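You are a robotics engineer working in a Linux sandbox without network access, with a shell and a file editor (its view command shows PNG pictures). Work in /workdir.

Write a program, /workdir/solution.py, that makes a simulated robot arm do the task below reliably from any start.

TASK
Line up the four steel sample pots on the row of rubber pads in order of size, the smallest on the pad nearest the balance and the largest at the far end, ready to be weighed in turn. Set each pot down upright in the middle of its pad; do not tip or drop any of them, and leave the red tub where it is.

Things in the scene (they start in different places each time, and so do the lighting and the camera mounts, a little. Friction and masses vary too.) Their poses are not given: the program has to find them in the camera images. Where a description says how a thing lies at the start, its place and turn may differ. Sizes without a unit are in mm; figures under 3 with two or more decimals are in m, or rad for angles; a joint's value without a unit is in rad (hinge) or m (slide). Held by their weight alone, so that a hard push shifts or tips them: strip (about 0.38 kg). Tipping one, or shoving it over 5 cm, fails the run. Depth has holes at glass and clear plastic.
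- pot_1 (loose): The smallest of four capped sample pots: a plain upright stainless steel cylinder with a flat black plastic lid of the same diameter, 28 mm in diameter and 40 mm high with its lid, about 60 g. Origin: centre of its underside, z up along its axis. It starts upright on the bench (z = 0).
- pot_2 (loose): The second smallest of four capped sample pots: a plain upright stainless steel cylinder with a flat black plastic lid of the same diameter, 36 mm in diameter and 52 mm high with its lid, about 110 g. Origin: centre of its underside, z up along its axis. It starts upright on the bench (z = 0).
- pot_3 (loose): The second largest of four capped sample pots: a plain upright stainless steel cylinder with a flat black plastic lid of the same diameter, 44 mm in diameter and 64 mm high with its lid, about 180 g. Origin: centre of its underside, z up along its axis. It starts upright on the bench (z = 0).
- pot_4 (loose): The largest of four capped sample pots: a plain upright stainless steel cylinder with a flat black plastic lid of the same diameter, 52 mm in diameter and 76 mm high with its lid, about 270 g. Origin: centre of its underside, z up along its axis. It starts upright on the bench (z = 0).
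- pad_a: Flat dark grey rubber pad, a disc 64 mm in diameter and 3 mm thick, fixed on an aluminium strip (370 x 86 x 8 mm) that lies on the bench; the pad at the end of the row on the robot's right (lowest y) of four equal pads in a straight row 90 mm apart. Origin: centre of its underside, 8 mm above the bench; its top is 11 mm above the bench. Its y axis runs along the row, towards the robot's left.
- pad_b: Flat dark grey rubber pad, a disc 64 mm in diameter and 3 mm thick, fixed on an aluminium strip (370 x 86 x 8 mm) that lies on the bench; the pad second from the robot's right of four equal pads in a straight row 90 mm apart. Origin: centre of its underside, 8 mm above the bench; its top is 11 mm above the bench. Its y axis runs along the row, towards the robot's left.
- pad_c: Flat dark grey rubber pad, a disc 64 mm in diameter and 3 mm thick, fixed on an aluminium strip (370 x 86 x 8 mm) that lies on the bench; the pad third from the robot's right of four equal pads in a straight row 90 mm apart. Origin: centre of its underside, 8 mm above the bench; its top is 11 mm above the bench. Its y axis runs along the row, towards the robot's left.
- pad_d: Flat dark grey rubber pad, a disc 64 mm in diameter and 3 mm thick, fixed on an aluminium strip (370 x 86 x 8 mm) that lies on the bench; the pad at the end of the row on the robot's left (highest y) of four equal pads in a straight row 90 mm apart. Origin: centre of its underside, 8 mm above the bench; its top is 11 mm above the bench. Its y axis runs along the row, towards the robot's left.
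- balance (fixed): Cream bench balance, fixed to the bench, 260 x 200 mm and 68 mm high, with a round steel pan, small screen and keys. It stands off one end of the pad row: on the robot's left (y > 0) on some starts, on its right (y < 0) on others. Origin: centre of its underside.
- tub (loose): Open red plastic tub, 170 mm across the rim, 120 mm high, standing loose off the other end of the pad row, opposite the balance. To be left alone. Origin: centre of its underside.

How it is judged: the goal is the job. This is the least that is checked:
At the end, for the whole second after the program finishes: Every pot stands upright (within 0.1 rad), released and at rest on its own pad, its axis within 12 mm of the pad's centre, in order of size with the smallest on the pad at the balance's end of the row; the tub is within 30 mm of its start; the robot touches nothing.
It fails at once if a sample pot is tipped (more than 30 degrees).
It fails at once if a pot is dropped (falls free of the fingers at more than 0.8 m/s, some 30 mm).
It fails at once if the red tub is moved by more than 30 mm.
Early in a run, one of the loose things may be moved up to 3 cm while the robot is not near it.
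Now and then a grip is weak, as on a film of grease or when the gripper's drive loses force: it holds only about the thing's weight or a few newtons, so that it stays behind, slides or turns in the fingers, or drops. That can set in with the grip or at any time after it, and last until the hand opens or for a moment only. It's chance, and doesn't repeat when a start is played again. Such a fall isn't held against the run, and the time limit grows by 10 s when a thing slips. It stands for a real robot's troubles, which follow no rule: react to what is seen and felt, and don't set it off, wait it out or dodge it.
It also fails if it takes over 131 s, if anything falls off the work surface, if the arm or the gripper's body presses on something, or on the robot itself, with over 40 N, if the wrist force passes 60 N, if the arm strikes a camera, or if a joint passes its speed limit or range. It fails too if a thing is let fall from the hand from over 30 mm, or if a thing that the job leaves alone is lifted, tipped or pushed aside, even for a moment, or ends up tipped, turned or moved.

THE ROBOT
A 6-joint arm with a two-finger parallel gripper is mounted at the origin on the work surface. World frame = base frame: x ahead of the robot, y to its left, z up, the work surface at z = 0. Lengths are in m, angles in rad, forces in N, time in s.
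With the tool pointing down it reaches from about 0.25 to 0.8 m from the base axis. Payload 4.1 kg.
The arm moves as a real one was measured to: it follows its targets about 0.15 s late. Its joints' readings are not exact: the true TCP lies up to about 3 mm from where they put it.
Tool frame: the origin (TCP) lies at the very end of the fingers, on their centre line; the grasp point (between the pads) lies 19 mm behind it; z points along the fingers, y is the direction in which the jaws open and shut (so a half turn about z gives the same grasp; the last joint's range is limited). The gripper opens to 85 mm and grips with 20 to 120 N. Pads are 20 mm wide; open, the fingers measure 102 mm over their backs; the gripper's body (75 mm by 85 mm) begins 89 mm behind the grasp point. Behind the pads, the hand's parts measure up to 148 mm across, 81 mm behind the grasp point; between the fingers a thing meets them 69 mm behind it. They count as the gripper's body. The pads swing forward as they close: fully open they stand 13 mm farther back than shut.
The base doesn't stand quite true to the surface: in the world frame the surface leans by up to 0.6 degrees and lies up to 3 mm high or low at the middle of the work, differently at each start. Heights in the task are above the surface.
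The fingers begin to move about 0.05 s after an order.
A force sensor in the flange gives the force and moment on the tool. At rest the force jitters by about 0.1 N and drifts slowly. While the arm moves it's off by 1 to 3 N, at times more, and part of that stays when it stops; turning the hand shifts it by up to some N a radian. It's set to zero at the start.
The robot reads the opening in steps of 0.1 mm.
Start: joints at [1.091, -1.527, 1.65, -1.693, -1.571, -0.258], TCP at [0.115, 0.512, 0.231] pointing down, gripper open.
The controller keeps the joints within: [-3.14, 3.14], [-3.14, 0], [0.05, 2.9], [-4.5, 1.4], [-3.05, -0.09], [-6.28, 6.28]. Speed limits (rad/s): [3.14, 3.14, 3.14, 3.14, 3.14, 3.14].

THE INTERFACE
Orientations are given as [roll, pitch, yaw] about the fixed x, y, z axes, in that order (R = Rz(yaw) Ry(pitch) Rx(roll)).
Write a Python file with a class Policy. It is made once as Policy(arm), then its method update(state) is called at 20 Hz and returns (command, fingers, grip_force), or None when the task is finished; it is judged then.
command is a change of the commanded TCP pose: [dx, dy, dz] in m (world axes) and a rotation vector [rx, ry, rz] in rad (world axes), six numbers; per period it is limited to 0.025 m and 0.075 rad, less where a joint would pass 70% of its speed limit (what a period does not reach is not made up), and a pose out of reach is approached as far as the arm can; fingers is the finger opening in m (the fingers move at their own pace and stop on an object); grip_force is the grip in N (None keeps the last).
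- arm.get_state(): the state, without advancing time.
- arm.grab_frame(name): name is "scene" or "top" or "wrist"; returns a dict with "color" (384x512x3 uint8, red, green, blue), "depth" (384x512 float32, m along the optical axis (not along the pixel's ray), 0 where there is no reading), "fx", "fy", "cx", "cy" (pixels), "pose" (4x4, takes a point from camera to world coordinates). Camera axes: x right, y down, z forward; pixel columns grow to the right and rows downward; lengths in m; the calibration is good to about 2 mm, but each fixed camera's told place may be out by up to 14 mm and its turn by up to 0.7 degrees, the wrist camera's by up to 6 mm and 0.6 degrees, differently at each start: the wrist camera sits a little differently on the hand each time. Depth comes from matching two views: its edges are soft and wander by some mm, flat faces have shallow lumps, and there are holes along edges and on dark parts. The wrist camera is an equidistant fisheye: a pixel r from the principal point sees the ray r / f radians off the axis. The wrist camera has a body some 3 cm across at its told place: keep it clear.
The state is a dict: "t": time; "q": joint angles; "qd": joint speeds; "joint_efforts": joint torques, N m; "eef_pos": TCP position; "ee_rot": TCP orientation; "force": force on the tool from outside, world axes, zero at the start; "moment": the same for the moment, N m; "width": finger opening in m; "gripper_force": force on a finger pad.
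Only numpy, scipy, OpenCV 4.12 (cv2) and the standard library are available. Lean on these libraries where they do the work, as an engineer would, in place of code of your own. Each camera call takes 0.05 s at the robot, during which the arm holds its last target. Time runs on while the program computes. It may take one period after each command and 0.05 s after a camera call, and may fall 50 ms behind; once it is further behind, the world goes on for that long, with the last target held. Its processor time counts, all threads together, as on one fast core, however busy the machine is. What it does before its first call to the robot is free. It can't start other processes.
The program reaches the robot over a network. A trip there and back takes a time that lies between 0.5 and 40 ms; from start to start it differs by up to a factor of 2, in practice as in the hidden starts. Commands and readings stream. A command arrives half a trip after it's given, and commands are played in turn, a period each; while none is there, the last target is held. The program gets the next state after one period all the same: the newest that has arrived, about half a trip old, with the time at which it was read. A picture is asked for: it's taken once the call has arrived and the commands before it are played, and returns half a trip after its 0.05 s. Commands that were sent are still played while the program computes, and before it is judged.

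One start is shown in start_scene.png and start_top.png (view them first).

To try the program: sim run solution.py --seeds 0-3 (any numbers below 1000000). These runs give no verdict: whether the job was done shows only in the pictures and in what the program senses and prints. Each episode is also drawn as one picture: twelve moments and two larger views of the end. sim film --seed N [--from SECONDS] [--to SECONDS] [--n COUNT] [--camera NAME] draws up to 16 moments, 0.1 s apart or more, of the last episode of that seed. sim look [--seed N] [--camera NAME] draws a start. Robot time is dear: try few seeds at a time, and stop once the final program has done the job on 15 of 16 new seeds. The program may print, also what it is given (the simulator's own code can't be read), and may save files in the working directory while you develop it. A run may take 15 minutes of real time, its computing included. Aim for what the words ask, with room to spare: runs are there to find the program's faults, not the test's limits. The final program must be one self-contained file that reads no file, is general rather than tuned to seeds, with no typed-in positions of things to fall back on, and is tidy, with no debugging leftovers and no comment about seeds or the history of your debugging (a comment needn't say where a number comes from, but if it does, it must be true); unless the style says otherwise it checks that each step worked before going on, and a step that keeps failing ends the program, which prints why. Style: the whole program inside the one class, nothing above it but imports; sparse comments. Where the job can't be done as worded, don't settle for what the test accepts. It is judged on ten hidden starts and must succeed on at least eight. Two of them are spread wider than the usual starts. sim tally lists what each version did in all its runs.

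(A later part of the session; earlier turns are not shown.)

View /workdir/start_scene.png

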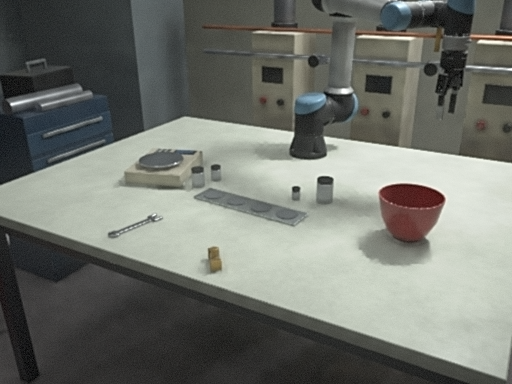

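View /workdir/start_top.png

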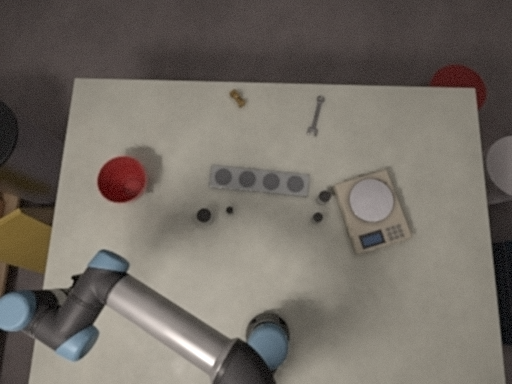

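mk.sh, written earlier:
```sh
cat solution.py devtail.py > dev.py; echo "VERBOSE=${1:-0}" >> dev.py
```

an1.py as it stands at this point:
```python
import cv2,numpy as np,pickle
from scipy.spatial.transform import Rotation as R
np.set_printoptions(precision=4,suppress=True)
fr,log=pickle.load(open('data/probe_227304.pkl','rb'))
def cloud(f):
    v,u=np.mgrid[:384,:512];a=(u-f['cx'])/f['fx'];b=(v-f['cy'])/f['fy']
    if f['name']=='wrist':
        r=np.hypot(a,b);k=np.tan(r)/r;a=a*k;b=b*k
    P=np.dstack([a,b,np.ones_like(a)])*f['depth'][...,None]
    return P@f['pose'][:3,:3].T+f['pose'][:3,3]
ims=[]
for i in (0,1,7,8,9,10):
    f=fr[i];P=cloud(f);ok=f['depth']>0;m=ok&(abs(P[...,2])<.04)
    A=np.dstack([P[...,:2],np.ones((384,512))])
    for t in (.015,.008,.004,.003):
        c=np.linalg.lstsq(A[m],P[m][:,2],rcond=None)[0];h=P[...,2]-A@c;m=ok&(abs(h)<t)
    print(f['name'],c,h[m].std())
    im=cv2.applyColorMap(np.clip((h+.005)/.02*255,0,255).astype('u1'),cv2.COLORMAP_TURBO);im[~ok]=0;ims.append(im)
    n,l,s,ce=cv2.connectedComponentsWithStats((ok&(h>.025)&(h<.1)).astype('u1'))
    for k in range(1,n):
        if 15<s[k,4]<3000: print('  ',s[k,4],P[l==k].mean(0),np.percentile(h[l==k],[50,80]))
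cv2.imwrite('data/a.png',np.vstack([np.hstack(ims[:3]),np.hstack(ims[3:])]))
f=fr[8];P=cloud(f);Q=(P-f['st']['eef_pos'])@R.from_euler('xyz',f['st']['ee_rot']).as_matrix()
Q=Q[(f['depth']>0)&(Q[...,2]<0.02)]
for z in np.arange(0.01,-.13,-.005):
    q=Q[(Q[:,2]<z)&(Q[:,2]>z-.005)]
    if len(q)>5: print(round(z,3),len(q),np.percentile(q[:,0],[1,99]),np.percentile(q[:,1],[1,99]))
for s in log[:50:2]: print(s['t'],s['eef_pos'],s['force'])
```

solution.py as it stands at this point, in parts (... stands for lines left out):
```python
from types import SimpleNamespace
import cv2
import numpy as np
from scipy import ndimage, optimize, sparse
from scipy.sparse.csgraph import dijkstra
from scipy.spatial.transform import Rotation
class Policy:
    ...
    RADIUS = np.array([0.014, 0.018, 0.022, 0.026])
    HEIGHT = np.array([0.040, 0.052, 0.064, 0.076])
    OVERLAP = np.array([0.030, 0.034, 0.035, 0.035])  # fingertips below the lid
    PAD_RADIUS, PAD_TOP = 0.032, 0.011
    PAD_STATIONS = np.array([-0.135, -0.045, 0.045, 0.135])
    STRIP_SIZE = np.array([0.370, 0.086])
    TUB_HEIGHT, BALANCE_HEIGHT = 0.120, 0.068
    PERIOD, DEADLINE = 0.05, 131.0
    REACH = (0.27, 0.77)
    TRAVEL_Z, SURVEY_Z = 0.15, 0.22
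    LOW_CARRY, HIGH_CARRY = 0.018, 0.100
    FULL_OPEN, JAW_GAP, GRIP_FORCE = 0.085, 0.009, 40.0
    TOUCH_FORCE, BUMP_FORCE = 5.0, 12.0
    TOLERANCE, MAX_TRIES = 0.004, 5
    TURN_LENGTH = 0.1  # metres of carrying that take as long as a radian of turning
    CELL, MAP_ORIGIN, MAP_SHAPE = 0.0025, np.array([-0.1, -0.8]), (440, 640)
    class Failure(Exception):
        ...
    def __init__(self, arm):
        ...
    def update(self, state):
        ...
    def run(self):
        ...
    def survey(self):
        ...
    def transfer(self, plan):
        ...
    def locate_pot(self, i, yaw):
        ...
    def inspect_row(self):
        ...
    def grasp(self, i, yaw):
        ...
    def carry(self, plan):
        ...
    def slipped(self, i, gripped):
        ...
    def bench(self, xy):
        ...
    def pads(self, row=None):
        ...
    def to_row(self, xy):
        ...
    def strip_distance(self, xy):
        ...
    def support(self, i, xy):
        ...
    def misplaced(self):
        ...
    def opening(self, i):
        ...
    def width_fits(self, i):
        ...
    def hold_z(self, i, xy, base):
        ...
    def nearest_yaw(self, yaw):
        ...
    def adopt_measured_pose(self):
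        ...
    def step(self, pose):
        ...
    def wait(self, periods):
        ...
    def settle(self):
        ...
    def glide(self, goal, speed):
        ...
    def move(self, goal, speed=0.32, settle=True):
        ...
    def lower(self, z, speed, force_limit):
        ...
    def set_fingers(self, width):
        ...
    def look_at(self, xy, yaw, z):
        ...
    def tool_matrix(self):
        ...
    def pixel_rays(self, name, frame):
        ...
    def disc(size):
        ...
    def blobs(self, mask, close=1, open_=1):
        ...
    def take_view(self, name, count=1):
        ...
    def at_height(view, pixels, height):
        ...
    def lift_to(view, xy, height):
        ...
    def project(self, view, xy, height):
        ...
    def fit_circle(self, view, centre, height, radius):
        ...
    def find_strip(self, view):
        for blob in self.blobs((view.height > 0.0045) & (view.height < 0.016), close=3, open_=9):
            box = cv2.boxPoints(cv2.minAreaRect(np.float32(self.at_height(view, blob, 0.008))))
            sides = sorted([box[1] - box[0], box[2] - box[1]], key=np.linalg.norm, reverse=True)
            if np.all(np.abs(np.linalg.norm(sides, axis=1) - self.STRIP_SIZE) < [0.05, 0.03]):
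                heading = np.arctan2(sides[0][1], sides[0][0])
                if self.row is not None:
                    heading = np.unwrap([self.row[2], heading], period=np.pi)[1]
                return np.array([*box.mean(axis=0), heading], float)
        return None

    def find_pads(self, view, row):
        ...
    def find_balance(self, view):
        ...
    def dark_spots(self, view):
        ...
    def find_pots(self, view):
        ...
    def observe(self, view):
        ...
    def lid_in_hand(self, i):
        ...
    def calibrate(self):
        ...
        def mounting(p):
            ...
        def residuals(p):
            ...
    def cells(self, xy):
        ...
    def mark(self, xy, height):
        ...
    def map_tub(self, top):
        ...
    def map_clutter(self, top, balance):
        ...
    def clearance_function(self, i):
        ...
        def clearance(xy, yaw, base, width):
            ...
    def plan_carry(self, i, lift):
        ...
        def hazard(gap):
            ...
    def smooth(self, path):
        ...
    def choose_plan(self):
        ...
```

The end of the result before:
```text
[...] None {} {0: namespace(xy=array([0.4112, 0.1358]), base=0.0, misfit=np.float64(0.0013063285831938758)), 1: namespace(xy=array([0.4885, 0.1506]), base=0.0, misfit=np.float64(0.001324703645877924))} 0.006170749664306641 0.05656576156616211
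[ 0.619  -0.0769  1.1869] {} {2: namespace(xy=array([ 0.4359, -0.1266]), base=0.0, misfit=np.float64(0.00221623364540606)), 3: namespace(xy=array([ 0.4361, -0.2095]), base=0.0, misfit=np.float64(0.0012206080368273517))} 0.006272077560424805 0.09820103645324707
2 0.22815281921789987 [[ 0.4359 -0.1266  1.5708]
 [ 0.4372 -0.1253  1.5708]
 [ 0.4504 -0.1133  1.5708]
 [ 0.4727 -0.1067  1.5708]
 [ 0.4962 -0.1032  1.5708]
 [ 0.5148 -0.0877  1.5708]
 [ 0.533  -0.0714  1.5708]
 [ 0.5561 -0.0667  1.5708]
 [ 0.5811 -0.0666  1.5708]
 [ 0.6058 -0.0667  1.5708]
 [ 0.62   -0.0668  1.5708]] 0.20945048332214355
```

```bash
cd /workdir; python3 - <<'E'
s=open('solution.py').read()
s=s.replace("""close=3, open_=9):
            box =""","""close=3, open_=9):
            if view.hidden[blob].any():
                continue
            box =""")
open('solution.py','w').write(s)
E
sh mk.sh 1; time sim run dev.py --seeds 0
```

```text
seed 0: ran (75.21 s, 1.07 s of it while the program computed)
  peaks (forces smoothed over 0.04 s; joint_speed as a share of its limit): {'wrist_N': 10.03, 'joint_speed': 0.51}
  printed:
      9.11  obs row d 0.1 {4: 'new'}
      9.11 cal mm [-3.1 -3.3  1.2] deg [0.06 0.36 0.5 ] plane [0.0001 0.0022 0.0021] row [ 0.612 -0.094  1.181]
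     10.47  obs row d 0.6 {1: 'new', 2: 'new', 3: 'new', 4: [-1.1, -0.5]}
     12.31  obs row d 0.4 {3: [-0.0, 0.3], 4: [-0.1, 0.2]}
     21.50 carry pot 3 lift 0.018 dur 6.1 w 42.1 g 40 lid -36.6 range 0.2 slope range 0.01 touch True dz 1.1
     23.65  obs row d 1.1 {3: [-0.4, 0.0], 4: [0.9, 0.1]}
     23.65   pot 3 err mm [-1.3 -0.1]
     26.16  obs row d 0.0 {1: [0.7, -0.1], 2: [0.1, 0.5]}
     38.22 carry pot 1 lift 0.018 dur 8.9 w 25.7 g 40 lid -30.8 range 0.2 slope range 0.04 touch True dz -0.4
     40.47  obs row d 0.5 {1: [0.2, -0.4]}
     40.47   pot 1 err mm [ 0.6 -0.3]
     42.92  obs row d 0.7 {2: [0.5, 0.1], 3: [-0.7, 0.6], 4: [-0.0, 1.2]}
     54.09 carry pot 2 lift 0.018 dur 8.1 w 33.9 g 39 lid -35.7 range 0.2 slope range 0.02 touch True dz -0.4
     56.29  obs row d 0.5 {1: [-0.0, 1.3], 2: [-0.0, -0.1], 3: [0.0, -1.3], 4: [2.0, -0.6]}
     56.29   pot 2 err mm [0.4 0.3]
     58.39  obs row d 0.6 {1: [-0.8, -1.1], 2: [-0.7, -0.2], 3: [-0.6, 0.0], 4: [-2.8, -1.2]}
     70.03 carry pot 4 lift 0.018 dur 8.5 w 50.0 g 40 lid -37.7 range 0.1 slope range 0.01 touch True dz 1.8
     72.13  obs row d 0.0 {3: [1.3, 0.8], 4: [-0.7, -0.3]}
     72.13   pot 4 err mm [-0.7 -0.3]
     73.69  obs row d 1.1 {1: [2.8, 1.8], 2: [1.1, -1.2], 3: [-0.4, -0.5], 4: [-0.4, -0.5]}
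    All four pots stand on their pads.
     73.69 data/run_227304.pkl final mm [2.5, 1.2, 1.6, 2.4]
seed 0 drawn, picture: /workdir/pics/film_2_0.png
1 run

real	2m37.805s
user	0m0.027s
sys	0m0.003s
```

View /workdir/pics/film_2_0.png

```bash
cd /workdir; cat > an2.py <<'E'
import pickle,sys,numpy as np,cv2
np.set_printoptions(precision=4,suppress=True,linewidth=200)
D=pickle.load(open(sys.argv[1],'rb'))
ims=[]
for n,f,st in D['frames']:
    if n=='wrist':
        im=f['color'][...,::-1].copy();cv2.putText(im,'%.1f'%st['t'],(5,20),0,.7,(0,255,255),2);ims.append(im)
t0,t1=map(float,sys.argv[2:4])
ims=[i for i,(n,f,st) in zip(ims,[x for x in D['frames'] if x[0]=='wrist']) if t0<=st['t']<=t1][:12]
while len(ims)%4: ims.append(ims[0]*0)
cv2.imwrite('data/a.png',np.vstack([np.hstack(ims[i:i+4]) for i in range(0,len(ims),4)]))
if len(sys.argv)>4:
    t0,t1=map(float,sys.argv[4:6])
    for st,p,f in D['log']:
        if t0<=st['t']<=t1: print('%.2f'%st['t'],p,st['eef_pos'],np.round(st['force'],1),'%.1f %.1f %.1f'%(f*1e3,st['width']*1e3,st['gripper_force']))
    for l in D['lids']:
        if t0<=l[0]<=t1: print(np.array(l))
E
python3 an2.py data/run_227304.pkl 2 25 13.5 22.5
```

View /workdir/data/a.png

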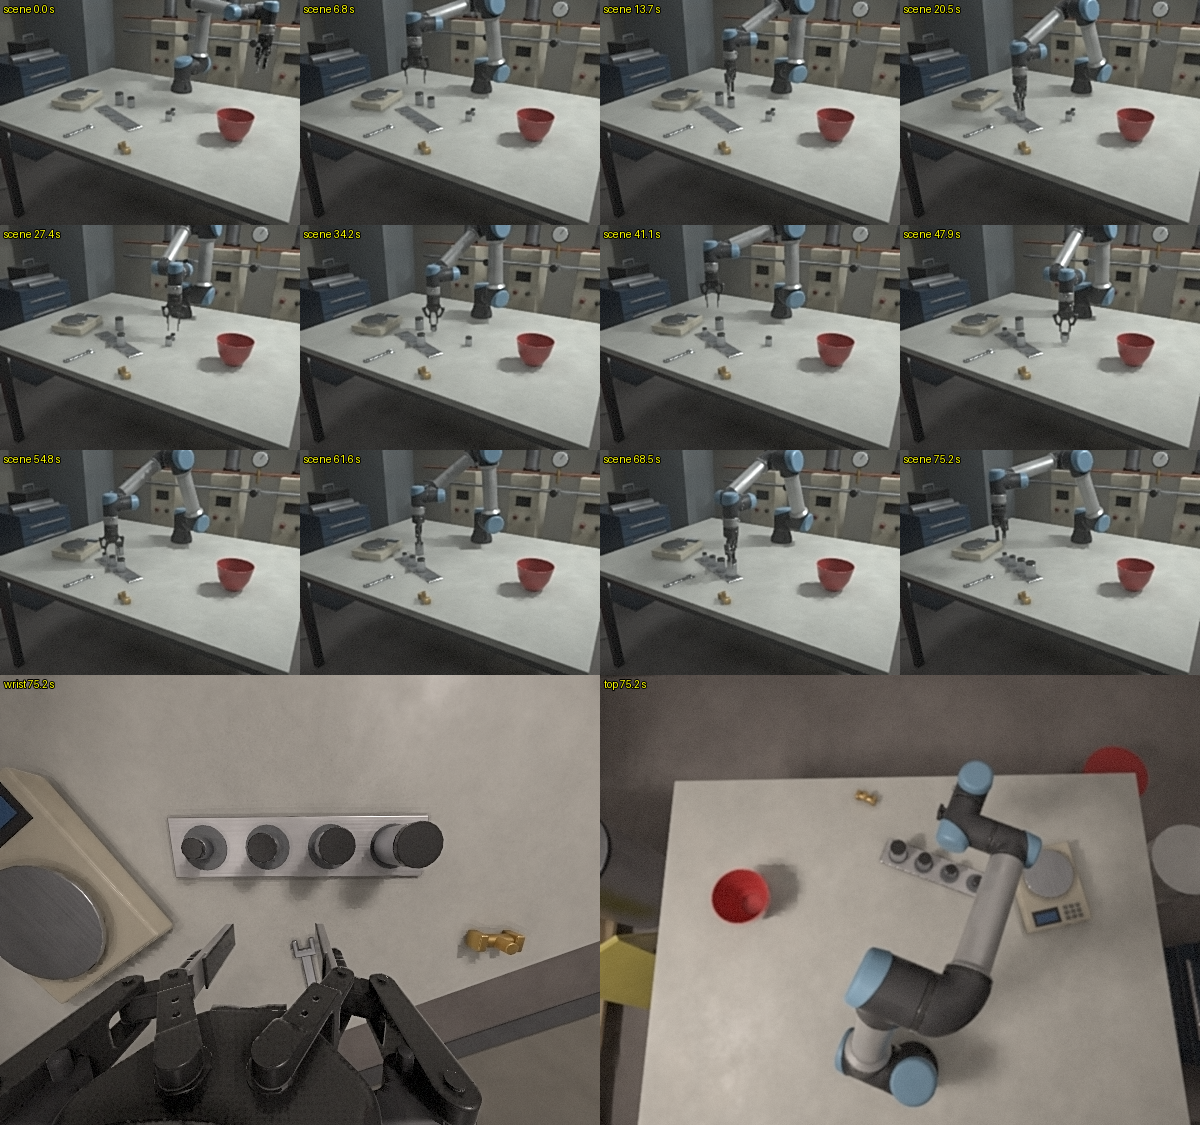

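```text
13.53 [ 0.4342 -0.1234  0.0809  1.8326] [ 0.4342 -0.1234  0.0812] [-3.6  0.1  0.5] 62.0 62.0 0.0
13.57 [ 0.4342 -0.1234  0.0809  1.8326] [ 0.4342 -0.1234  0.081 ] [-3.5 -0.   0.2] 62.0 62.0 0.0
13.62 [ 0.4342 -0.1234  0.0776  1.8326] [ 0.4342 -0.1234  0.081 ] [-3.6 -0.   0.3] 62.0 62.0 0.0
13.72 [ 0.4342 -0.1234  0.0743  1.8326] [ 0.4342 -0.1234  0.0809] [-4.  -0.1  0.7] 62.0 62.0 0.0
13.78 [ 0.4342 -0.1234  0.0711  1.8326] [ 0.4343 -0.1235  0.0803] [-3.5 -0.   1.3] 62.0 62.0 0.0
13.82 [ 0.4342 -0.1234  0.0678  1.8326] [ 0.4344 -0.1235  0.0787] [-3.8 -0.1  0.8] 62.0 62.0 0.0
13.88 [ 0.4342 -0.1234  0.0645  1.8326] [ 0.4343 -0.1235  0.0762] [-3.8  0.4  0.8] 62.0 62.0 0.0
13.93 [ 0.4342 -0.1234  0.0612  1.8326] [ 0.4343 -0.1235  0.0735] [-3.7 -0.7  0.8] 62.0 62.0 0.0
13.97 [ 0.4342 -0.1234  0.0579  1.8326] [ 0.4343 -0.1235  0.0704] [-4.2  0.   1.7] 62.0 62.0 0.0
14.03 [ 0.4342 -0.1234  0.0546  1.8326] [ 0.4343 -0.1234  0.0673] [-3.7 -0.2  0.3] 62.0 62.0 0.0
14.07 [ 0.4342 -0.1234  0.0514  1.8326] [ 0.4343 -0.1235  0.064 ] [-3.1  0.2  0.8] 62.0 62.0 0.0
14.12 [ 0.4342 -0.1234  0.0481  1.8326] [ 0.4343 -0.1234  0.0608] [-3.4  0.2  0.4] 62.0 62.0 0.0
14.18 [ 0.4342 -0.1234  0.0448  1.8326] [ 0.4343 -0.1234  0.0575] [-3.6  0.3  0.7] 62.0 62.0 0.0
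14.22 [ 0.4342 -0.1234  0.0415  1.8326] [ 0.4343 -0.1234  0.0542] [-3.3  0.5  0.4] 62.0 62.0 0.0
14.28 [ 0.4342 -0.1234  0.0382  1.8326] [ 0.4343 -0.1234  0.051 ] [-3.3 -0.4  0.3] 62.0 62.0 0.0
14.32 [ 0.4342 -0.1234  0.035   1.8326] [ 0.4343 -0.1234  0.0477] [-3.2  0.1  0.1] 62.0 62.0 0.0
14.38 [ 0.4342 -0.1234  0.0317  1.8326] [ 0.4343 -0.1235  0.0444] [-3.3 -0.5  0.8] 62.0 62.0 0.0
14.43 [ 0.4342 -0.1234  0.0284  1.8326] [ 0.4343 -0.1235  0.0411] [-3.5 -0.2  0.1] 62.0 62.0 0.0
14.47 [ 0.4342 -0.1234  0.0284  1.8326] [ 0.4343 -0.1234  0.0378] [-3.2 -0.1  0.6] 62.0 62.0 0.0
14.53 [ 0.4342 -0.1234  0.0284  1.8326] [ 0.4343 -0.1234  0.0346] [-3.3  0.1  0.6] 62.0 62.0 0.0
14.57 [ 0.4342 -0.1234  0.0284  1.8326] [ 0.4342 -0.1234  0.0319] [-3.3 -0.3 -0. ] 62.0 62.0 0.0
14.62 [ 0.4342 -0.1234  0.0284  1.8326] [ 0.4342 -0.1234  0.0303] [-3.3 -0.4 -0.3] 62.0 62.0 0.0
14.68 [ 0.4342 -0.1234  0.0284  1.8326] [ 0.4341 -0.1234  0.0293] [-3.2  0.1 -0.2] 62.0 62.0 0.0
14.72 [ 0.4342 -0.1234  0.0284  1.8326] [ 0.4342 -0.1234  0.0289] [-3.4 -0.1  0.1] 59.0 62.0 0.0
14.78 [ 0.4342 -0.1234  0.0284  1.8326] [ 0.4342 -0.1234  0.0286] [-3.1 -0.   0.2] 56.0 62.0 0.0
14.82 [ 0.4342 -0.1234  0.0284  1.8326] [ 0.4342 -0.1234  0.0285] [-3.3  0.1  0.3] 53.0 59.2 0.0
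14.88 [ 0.4342 -0.1234  0.0284  1.8326] [ 0.4342 -0.1234  0.0285] [-3.3 -0.   0.2] 50.0 56.2 0.0
14.93 [ 0.4342 -0.1234  0.0284  1.8326] [ 0.4342 -0.1234  0.0284] [-3.1 -0.1  0.1] 47.0 53.2 0.0
14.97 [ 0.4342 -0.1234  0.0284  1.8326] [ 0.4342 -0.1234  0.0284] [-3.2  0.   0.2] 44.0 50.2 0.0
15.03 [ 0.4342 -0.1234  0.0284  1.8326] [ 0.4342 -0.1234  0.0284] [-3.4 -0.1  0.3] 41.0 47.2 0.0
15.07 [ 0.4342 -0.1234  0.0284  1.8326] [ 0.4343 -0.1234  0.0284] [-3.6 -0.1  0.2] 38.0 44.1 0.0
15.12 [ 0.4342 -0.1234  0.0284  1.8326] [ 0.4346 -0.1236  0.0288] [-4.5  0.9  6.9] 35.0 42.1 39.6
15.18 [ 0.4342 -0.1234  0.0284  1.8326] [ 0.4346 -0.1236  0.0288] [-4.   0.6  7.5] 34.0 42.1 39.6
15.22 [ 0.4342 -0.1234  0.0284  1.8326] [ 0.4345 -0.1236  0.0288] [-4.1  0.6  7.5] 34.0 42.1 39.6
15.28 [ 0.4342 -0.1234  0.0284  1.8326] [ 0.4346 -0.1236  0.0288] [-3.8  0.4  7.2] 34.0 42.1 39.6
15.32 [ 0.4342 -0.1234  0.0284  1.8326] [ 0.4346 -0.1236  0.0288] [-3.9  0.5  7.2] 34.0 42.1 39.6
15.38 [ 0.4342 -0.1234  0.0288  1.8326] [ 0.4346 -0.1236  0.0288] [-3.9  0.6  7.2] 34.0 42.1 39.6
15.53 [ 0.4342 -0.1234  0.0301  1.8326] [ 0.4346 -0.1236  0.0288] [-4.1  0.4  6.8] 34.0 42.1 39.6
15.57 [ 0.4342 -0.1234  0.0321  1.8326] [ 0.4345 -0.1236  0.0288] [-2.7 -0.5  3.4] 34.0 42.1 40.0
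15.62 [ 0.4342 -0.1234  0.0346  1.8326] [ 0.4343 -0.1234  0.029 ] [-2.9  0.3 -2.2] 34.0 41.9 40.7
15.68 [ 0.4342 -0.1234  0.0374  1.8326] [ 0.4341 -0.1233  0.0296] [-2.7 -0.  -2.2] 34.0 41.9 40.7
15.72 [ 0.4342 -0.1234  0.0402  1.8326] [ 0.434  -0.1233  0.031 ] [-2.8  0.  -2.2] 34.0 41.9 40.7
15.78 [ 0.4342 -0.1234  0.0427  1.8326] [ 0.434  -0.1233  0.033 ] [-3.3  0.3 -2.8] 34.0 41.9 40.7
15.82 [ 0.4342 -0.1234  0.0447  1.8326] [ 0.4341 -0.1233  0.0353] [-3.5 -0.  -2.5] 34.0 41.9 40.7
15.88 [ 0.4342 -0.1234  0.0459  1.8326] [ 0.4341 -0.1234  0.0378] [-3.2  0.1 -2.2] 34.0 41.9 40.7
15.93 [ 0.4342 -0.1234  0.0464  1.8326] [ 0.4341 -0.1234  0.0402] [-3.1  0.4 -2.9] 34.0 41.9 40.7
15.97 [ 0.4342 -0.1234  0.0464  1.8326] [ 0.4342 -0.1234  0.0423] [-3.4  0.5 -2.2] 34.0 41.9 40.7
16.02 [ 0.4342 -0.1234  0.0464  1.8326] [ 0.4342 -0.1234  0.044 ] [-3.1 -0.5 -1.8] 34.0 41.9 40.7
16.07 [ 0.4342 -0.1234  0.0464  1.8326] [ 0.4342 -0.1234  0.0451] [-3.3 -0.1 -1.8] 34.0 41.9 40.7
16.12 [ 0.4342 -0.1234  0.0464  1.8326] [ 0.4342 -0.1234  0.0456] [-3.2  0.1 -2.4] 34.0 41.9 40.7
16.18 [ 0.4342 -0.1234  0.0464  1.8326] [ 0.4342 -0.1234  0.0459] [-3.5 -0.  -2.2] 34.0 41.9 40.7
16.23 [ 0.4342 -0.1234  0.0464  1.8326] [ 0.4341 -0.1234  0.0461] [-3.2 -0.  -2.4] 34.0 41.9 40.7
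16.27 [ 0.4342 -0.1234  0.0464  1.8326] [ 0.4341 -0.1234  0.0462] [-3.4 -0.  -2.1] 34.0 41.9 40.7
16.32 [ 0.4342 -0.1234  0.0464  1.8326] [ 0.4341 -0.1233  0.0462] [-3.6 -0.1 -2.2] 34.0 41.9 40.7
16.43 [ 0.4342 -0.1234  0.0464  1.8326] [ 0.4341 -0.1234  0.0463] [-3.6 -0.4 -2.1] 34.0 41.9 40.7
16.48 [ 0.4343 -0.1234  0.0464  1.8326] [ 0.4341 -0.1233  0.0463] [-3.4 -0.2 -2.3] 34.0 41.9 40.7
16.53 [ 0.4345 -0.1234  0.0464  1.8326] [ 0.4341 -0.1233  0.0463] [-3.7 -0.1 -2.1] 34.0 41.9 40.7
16.63 [ 0.435  -0.1234  0.0464  1.8326] [ 0.4342 -0.1234  0.0463] [-3.5 -0.2 -2.2] 34.0 41.9 40.7
16.68 [ 0.4361 -0.1234  0.0464  1.8326] [ 0.4342 -0.1233  0.0463] [-3.8  0.1 -2.4] 34.0 41.9 40.7
16.73 [ 0.4381 -0.1234  0.0464  1.8326] [ 0.4344 -0.1233  0.0463] [-3.6  0.3 -2. ] 34.0 41.9 40.7
16.83 [ 0.4411 -0.1234  0.0464  1.8326] [ 0.4353 -0.1234  0.0463] [-3.6  0.1 -2.3] 34.0 41.9 40.7
16.88 [ 0.445  -0.1234  0.0464  1.8326] [ 0.436  -0.1233  0.0463] [-3.4 -0.3 -1.9] 34.0 41.9 40.7
16.93 [ 0.4495 -0.1234  0.0464  1.8326] [ 0.4374 -0.1233  0.0462] [-3.6 -0.6 -2.3] 34.0 41.9 40.7
17.03 [ 0.4543 -0.1234  0.0464  1.8326] [ 0.4418 -0.1234  0.0463] [-3.9 -0.1 -1. ] 34.0 41.9 40.7
17.08 [ 0.4592 -0.1232  0.0464  1.8326] [ 0.4441 -0.1234  0.0463] [-4.2 -0.2 -1.1] 34.0 41.9 40.7
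17.13 [ 0.464  -0.1229  0.0464  1.8326] [ 0.4472 -0.1233  0.0463] [-4.3  0.1 -1.1] 34.0 41.9 40.7
17.23 [ 0.4687 -0.1221  0.0464  1.8326] [ 0.4544 -0.1233  0.0463] [-3.4 -0.7 -1.6] 34.0 41.9 40.7
17.28 [ 0.4731 -0.1207  0.0464  1.8326] [ 0.4575 -0.1232  0.0463] [-4.1  0.1 -1.9] 34.0 41.9 40.7
17.33 [ 0.4772 -0.1186  0.0464  1.8326] [ 0.461  -0.1229  0.0463] [-3.9 -0.3 -2.3] 34.0 41.9 40.7
17.43 [ 0.4811 -0.1158  0.0464  1.8326] [ 0.4684 -0.1217  0.0463] [-3.7 -0.6 -2.4] 34.0 41.9 40.7
17.48 [ 0.4848 -0.1126  0.0464  1.8326] [ 0.4713 -0.1208  0.0463] [-3.8 -0.4 -2.7] 34.0 41.9 40.7
17.53 [ 0.4883 -0.1092  0.0464  1.8326] [ 0.4745 -0.1193  0.0463] [-3.7 -0.2 -3.2] 34.0 41.9 40.7
17.63 [ 0.4919 -0.1057  0.0464  1.8326] [ 0.4808 -0.1154  0.0463] [-3.4  0.4 -2.5] 34.0 41.9 40.7
17.68 [ 0.4954 -0.1022  0.0464  1.8326] [ 0.4833 -0.1134  0.0463] [-4.6 -0.1 -1.9] 34.0 41.9 40.7
17.73 [ 0.499  -0.0987  0.0465  1.8326] [ 0.4861 -0.111   0.0463] [-4.3 -0.2 -2.1] 34.0 41.9 40.7
17.84 [ 0.5025 -0.0951  0.0465  1.8326] [ 0.4921 -0.1053  0.0463] [-3.3  0.3 -1.8] 34.0 41.9 40.7
17.89 [ 0.506  -0.0916  0.0465  1.8326] [ 0.4943 -0.1032  0.0463] [-3.5  0.3 -2.1] 34.0 41.9 40.7
17.94 [ 0.5096 -0.0881  0.0465  1.8326] [ 0.4969 -0.1006  0.0463] [-3.9 -0.2 -1.4] 34.0 41.9 40.7
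18.04 [ 0.5131 -0.0845  0.0465  1.8326] [ 0.5025 -0.0951  0.0463] [-3.3 -0.1 -1.7] 34.0 41.9 40.7
18.09 [ 0.5167 -0.081   0.0465  1.8326] [ 0.5047 -0.0928  0.0463] [-4.5 -0.8 -1.6] 34.0 41.9 40.7
18.14 [ 0.5202 -0.0775  0.0465  1.8326] [ 0.5074 -0.0901  0.0463] [-4.6 -0.8 -1.7] 34.0 41.9 40.7
18.24 [ 0.5237 -0.0739  0.0465  1.8326] [ 0.5131 -0.0845  0.0464] [-4.2 -0.8 -2.4] 34.0 41.9 40.7
18.29 [ 0.5273 -0.0704  0.0465  1.8326] [ 0.5153 -0.0822  0.0463] [-3.3 -0.7 -1.8] 34.0 41.9 40.7
18.34 [ 0.5308 -0.0669  0.0465  1.8326] [ 0.518  -0.0795  0.0464] [-4.  -0.9 -1.6] 34.0 41.9 40.7
18.44 [ 0.5344 -0.0636  0.0465  1.8326] [ 0.5237 -0.0739  0.0464] [-3.8  0.1 -1.6] 34.0 41.9 40.7
18.49 [ 0.5382 -0.0605  0.0465  1.8326] [ 0.5259 -0.0716  0.0464] [-3.9 -0.4 -1.9] 34.0 41.9 40.7
18.54 [ 0.5421 -0.0579  0.0465  1.8326] [ 0.5286 -0.069   0.0464] [-4.2 -0.3 -1.4] 34.0 41.9 40.7
18.64 [ 0.5463 -0.0559  0.0466  1.8326] [ 0.5344 -0.0637  0.0464] [-4.   0.3 -1.8] 34.0 41.9 40.7
18.69 [ 0.5507 -0.0546  0.0466  1.8326] [ 0.5368 -0.0617  0.0464] [-4.3 -0.2 -2.1] 34.0 41.9 40.7
18.74 [ 0.5554 -0.0539  0.0466  1.8326] [ 0.5398 -0.0597  0.0464] [-4.2 -0.4 -1.4] 34.0 41.9 40.7
18.84 [ 0.5603 -0.0536  0.0466  1.8326] [ 0.5464 -0.0564  0.0464] [-3.9  0.4 -2.2] 34.0 41.9 40.7
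18.89 [ 0.5652 -0.0535  0.0466  1.8326] [ 0.5492 -0.0554  0.0464] [-3.6 -0.1 -1.7] 34.0 41.9 40.7
18.94 [ 0.5702 -0.0534  0.0466  1.8326] [ 0.5527 -0.0546  0.0464] [-3.8  0.1 -1.9] 34.0 41.9 40.7
19.04 [ 0.5752 -0.0534  0.0466  1.8326] [ 0.5604 -0.0538  0.0465] [-3.7 -0.4 -1.9] 34.0 41.9 40.7
19.09 [ 0.5802 -0.0534  0.0466  1.8326] [ 0.5635 -0.0536  0.0464] [-4.3 -0.4 -2.3] 34.0 41.9 40.7
19.14 [ 0.5852 -0.0534  0.0466  1.8326] [ 0.5672 -0.0535  0.0464] [-4.6 -0.4 -1.9] 34.0 41.9 40.7
19.25 [ 0.5902 -0.0534  0.0466  1.8326] [ 0.5757 -0.0535  0.0464] [-4.1  0.  -1.7] 34.0 41.9 40.7
19.30 [ 0.5952 -0.0534  0.0466  1.8326] [ 0.5787 -0.0534  0.0464] [-5. -0. -2.] 34.0 41.9 40.7
19.35 [ 0.6002 -0.0534  0.0466  1.8326] [ 0.5823 -0.0534  0.0464] [-4.3 -0.4 -2.8] 34.0 41.9 40.7
19.45 [ 0.6052 -0.0533  0.0466  1.8326] [ 0.5902 -0.0534  0.0465] [-3.8  0.3 -1.6] 34.0 41.9 40.7
19.50 [ 0.6101 -0.0532  0.0466  1.8326] [ 0.5934 -0.0534  0.0464] [-4.1  0.2 -1.9] 34.0 41.9 40.7
19.55 [ 0.6148 -0.053   0.0466  1.8326] [ 0.5972 -0.0534  0.0464] [-4.1 -0.1 -2.3] 34.0 41.9 40.7
19.65 [ 0.6191 -0.0527  0.0466  1.8326] [ 0.6051 -0.0533  0.0464] [-3.5  0.4 -1.5] 34.0 41.9 40.7
19.70 [ 0.6226 -0.0525  0.0466  1.8326] [ 0.6082 -0.0532  0.0464] [-3.9 -0.4 -2.4] 34.0 41.9 40.7
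19.75 [ 0.6253 -0.0522  0.0466  1.8326] [ 0.6117 -0.053   0.0464] [-4.4 -0.2 -1.9] 34.0 41.9 40.7
19.85 [ 0.627  -0.0521  0.0466  1.8326] [ 0.6185 -0.0527  0.0464] [-3.8 -0.4 -2.3] 34.0 41.9 40.7
19.90 [ 0.6279 -0.052   0.0466  1.8326] [ 0.6209 -0.0525  0.0464] [-4.3 -0.2 -1.9] 34.0 41.9 40.7
19.95 [ 0.6283 -0.0519  0.0466  1.8326] [ 0.623  -0.0524  0.0464] [-3.9 -0.5 -1.6] 34.0 41.9 40.7
20.05 [ 0.6285 -0.0519  0.0466  1.8326] [ 0.6262 -0.0521  0.0464] [-3.7 -0.  -2.2] 34.0 41.9 40.7
20.10 [ 0.6285 -0.0519  0.0466  1.8326] [ 0.627  -0.052   0.0464] [-3.6 -0.1 -1.8] 34.0 41.9 40.7
20.15 [ 0.6285 -0.0519  0.0466  1.8326] [ 0.6275 -0.052   0.0463] [-3.4 -0.2 -1.6] 34.0 41.9 40.7
20.25 [ 0.6285 -0.0519  0.0466  1.8326] [ 0.6281 -0.0519  0.0464] [-3.7  0.1 -1.9] 34.0 41.9 40.7
20.30 [ 0.6285 -0.0519  0.0466  1.8326] [ 0.6282 -0.0519  0.0464] [-3.8 -0.1 -1.7] 34.0 41.9 40.7
20.35 [ 0.6285 -0.0519  0.0466  1.8326] [ 0.6283 -0.0519  0.0464] [-3.7 -0.  -1.9] 34.0 41.9 40.7
20.40 [ 0.6285 -0.0519  0.0466  1.8326] [ 0.6283 -0.0519  0.0464] [-3.9 -0.2 -2. ] 34.0 41.9 40.7
20.45 [ 0.6285 -0.0519  0.0466  1.8326] [ 0.6284 -0.0519  0.0464] [-3.7 -0.1 -1.8] 34.0 41.9 40.7
20.50 [ 0.6285 -0.0519  0.0461  1.8326] [ 0.6284 -0.0519  0.0464] [-3.4 -0.1 -2. ] 34.0 41.9 40.7
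20.60 [ 0.6285 -0.0519  0.0456  1.8326] [ 0.6284 -0.0519  0.0464] [-3.5 -0.2 -1.8] 34.0 41.9 40.7
20.65 [ 0.6285 -0.0519  0.0451  1.8326] [ 0.6284 -0.0519  0.0463] [-3.5 -0.  -1.8] 34.0 41.9 40.7
20.70 [ 0.6285 -0.0519  0.0446  1.8326] [ 0.6284 -0.0519  0.0461] [-3.5  0.  -2.1] 34.0 41.9 40.7
20.75 [ 0.6285 -0.0519  0.0441  1.8326] [ 0.6284 -0.0519  0.0457] [-3.6 -0.1 -1.7] 34.0 41.9 40.7
20.80 [ 0.6285 -0.0519  0.0436  1.8326] [ 0.6284 -0.0519  0.0453] [-3.6 -0.1 -1.6] 34.0 41.9 40.7
20.85 [ 0.6285 -0.0519  0.0431  1.8326] [ 0.6284 -0.0519  0.0448] [-3.7 -0.3 -1.3] 34.0 41.9 40.7
20.90 [ 0.6285 -0.0519  0.0426  1.8326] [ 0.6284 -0.0519  0.0443] [-3.6 -0.1 -1.9] 34.0 41.9 40.7
20.95 [ 0.6285 -0.0519  0.0421  1.8326] [ 0.6284 -0.0519  0.0438] [-3.7  0.1 -1.6] 34.0 41.9 40.7
21.00 [ 0.6285 -0.0519  0.0416  1.8326] [ 0.6284 -0.0519  0.0434] [-3.8 -0.1 -1.5] 34.0 41.9 40.7
21.05 [ 0.6285 -0.0519  0.0411  1.8326] [ 0.6284 -0.0519  0.0429] [-3.7 -0.1 -1.5] 34.0 41.9 40.7
21.10 [ 0.6285 -0.0519  0.0406  1.8326] [ 0.6284 -0.0519  0.0424] [-3.5  0.1 -1.3] 34.0 41.9 40.7
21.15 [ 0.6285 -0.0519  0.0401  1.8326] [ 0.6284 -0.0519  0.0419] [-3.2  0.2 -1.5] 34.0 41.9 40.7
21.20 [ 0.6285 -0.0519  0.0397  1.8326] [ 0.6284 -0.0519  0.0414] [-3.5  0.1 -1.2] 34.0 41.9 40.7
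21.25 [ 0.6285 -0.0519  0.0392  1.8326] [ 0.6284 -0.0519  0.0409] [-3.2 -0.  -1.4] 34.0 41.9 40.7
21.30 [ 0.6285 -0.0519  0.0407  1.8326] [ 0.6285 -0.0519  0.0407] [-5.1  1.   6.2] 34.0 41.9 41.2
21.35 [ 0.6285 -0.0519  0.0407  1.8326] [ 0.6288 -0.052   0.0406] [-5.8  0.5 10.5] 34.0 41.9 41.5
21.40 [ 0.6285 -0.0519  0.0407  1.8326] [ 0.6288 -0.052   0.0406] [-4.4  0.6  6.5] 34.0 41.9 41.3
21.45 [ 0.6285 -0.0519  0.0407  1.8326] [ 0.6288 -0.052   0.0407] [-2.6 -0.   2.4] 34.0 41.9 41.0
21.50 [ 0.6285 -0.0519  0.0407  1.8326] [ 0.6287 -0.052   0.0407] [-3.   0.2  1.2] 37.0 41.9 40.9
21.55 [ 0.6285 -0.0519  0.0407  1.8326] [ 0.6287 -0.0519  0.0407] [-3.4  0.4  0.9] 40.0 41.9 40.9
21.60 [ 0.6285 -0.0519  0.0407  1.8326] [ 0.6286 -0.052   0.0407] [-2.7 -0.   0.9] 43.0 41.9 40.9
21.65 [ 0.6285 -0.0519  0.0407  1.8326] [ 0.6286 -0.0519  0.0407] [-2.9  0.4  0.6] 46.0 41.9 40.9
21.70 [ 0.6285 -0.0519  0.0407  1.8326] [ 0.6284 -0.0519  0.0406] [-3.6  0.1 -1.8] 49.0 43.1 17.7
21.75 [ 0.6285 -0.0519  0.0407  1.8326] [ 0.6285 -0.0519  0.0406] [-3.3  0.8  0.2] 52.0 45.9 0.0
21.80 [ 0.6285 -0.0519  0.0407  1.8326] [ 0.6285 -0.0519  0.0406] [-3.1  0.3  0.3] 55.0 48.9 0.0
21.85 [ 0.6285 -0.0519  0.0407  1.8326] [ 0.6285 -0.0519  0.0406] [-3.1  0.3  0.4] 58.0 51.9 0.0
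21.90 [ 0.6285 -0.0519  0.0407  1.8326] [ 0.6285 -0.0519  0.0407] [-3.3  0.4  0.3] 61.0 54.9 0.0
21.95 [ 0.6285 -0.0519  0.0407  1.8326] [ 0.6285 -0.0519  0.0407] [-3.4  0.2  0.3] 62.0 57.9 0.0
22.00 [ 0.6285 -0.0519  0.0407  1.8326] [ 0.6285 -0.0519  0.0406] [-3.4  0.4  0.5] 62.0 60.8 0.0
22.05 [ 0.6285 -0.0519  0.0407  1.8326] [ 0.6285 -0.0519  0.0406] [-3.4  0.3  0.5] 62.0 62.0 0.0
22.10 [ 0.6285 -0.0519  0.0407  1.8326] [ 0.6285 -0.0519  0.0407] [-3.4  0.4  0.5] 62.0 62.0 0.0
22.15 [ 0.6285 -0.0519  0.0407  1.8326] [ 0.6285 -0.0519  0.0406] [-3.6  0.5  0.2] 62.0 62.0 0.0
22.20 [ 0.6285 -0.0519  0.0407  1.8326] [ 0.6285 -0.0519  0.0407] [-3.2  0.4  0.4] 62.0 62.0 0.0
22.25 [ 0.6285 -0.0519  0.0407  1.8326] [ 0.6285 -0.0519  0.0407] [-3.4  0.2  0.1] 62.0 62.0 0.0
22.30 [ 0.6285 -0.0519  0.0429  1.8326] [ 0.6285 -0.0519  0.0407] [-3.4  0.5  0.3] 62.0 62.0 0.0
22.35 [ 0.6285 -0.0519  0.0493  1.8326] [ 0.6285 -0.0519  0.0407] [-3.3  0.7  0.1] 62.0 62.0 0.0
22.40 [ 0.6285 -0.0519  0.0595  1.8326] [ 0.6284 -0.0519  0.0411] [-3.5  0.5 -0.4] 62.0 62.0 0.0
22.45 [ 0.6285 -0.0519  0.0726  1.8326] [ 0.6283 -0.0519  0.0428] [-3.3  0.4 -1.2] 62.0 62.0 0.0
22.50 [ 0.6285 -0.0519  0.0875  1.8326] [ 0.6282 -0.0518  0.0471] [-3.5  0.  -1.6] 62.0 62.0 0.0
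[15.375   2.     -0.0365 -0.0016  0.0421 39.5778]
[15.375   2.     -0.0366 -0.0092  0.0421 39.5778]
[16.325   2.     -0.0364  0.0001  0.0419 40.6914]
[16.5333  2.     -0.0365 -0.0071  0.0419 40.6915]
[16.7333  2.     -0.0365 -0.0035  0.0419 40.6916]
[16.9333  2.     -0.0365 -0.0097  0.0419 40.6932]
[17.1333  2.     -0.0365 -0.0007  0.0419 40.6967]
[17.3333  2.     -0.0365  0.0005  0.0419 40.7006]
[17.5333  2.     -0.0365 -0.0021  0.0419 40.7026]
[17.7333  2.     -0.0365 -0.0017  0.0419 40.7019]
[17.9417  2.     -0.0364 -0.0051  0.0419 40.7002]
[18.1417  2.     -0.0365 -0.0123  0.0419 40.7011]
[18.3417  2.     -0.0364 -0.0052  0.0419 40.7013]
[18.5417  2.     -0.0365 -0.0049  0.0419 40.7009]
[18.7417  2.     -0.0365 -0.0025  0.0419 40.7003]
[18.9417  2.     -0.0364 -0.0036  0.0419 40.7001]
[19.1417  2.     -0.0365 -0.0016  0.0419 40.7017]
[19.35    2.     -0.0365 -0.0019  0.0419 40.7025]
[19.55    2.     -0.0364 -0.0045  0.0419 40.7036]
[19.75    2.     -0.0365 -0.004   0.0419 40.7046]
[19.95    2.     -0.0364 -0.0017  0.0419 40.7049]
[20.15    2.     -0.0364  0.0014  0.0419 40.7043]
[20.5     2.     -0.0364 -0.0052  0.0419 40.7022]
```

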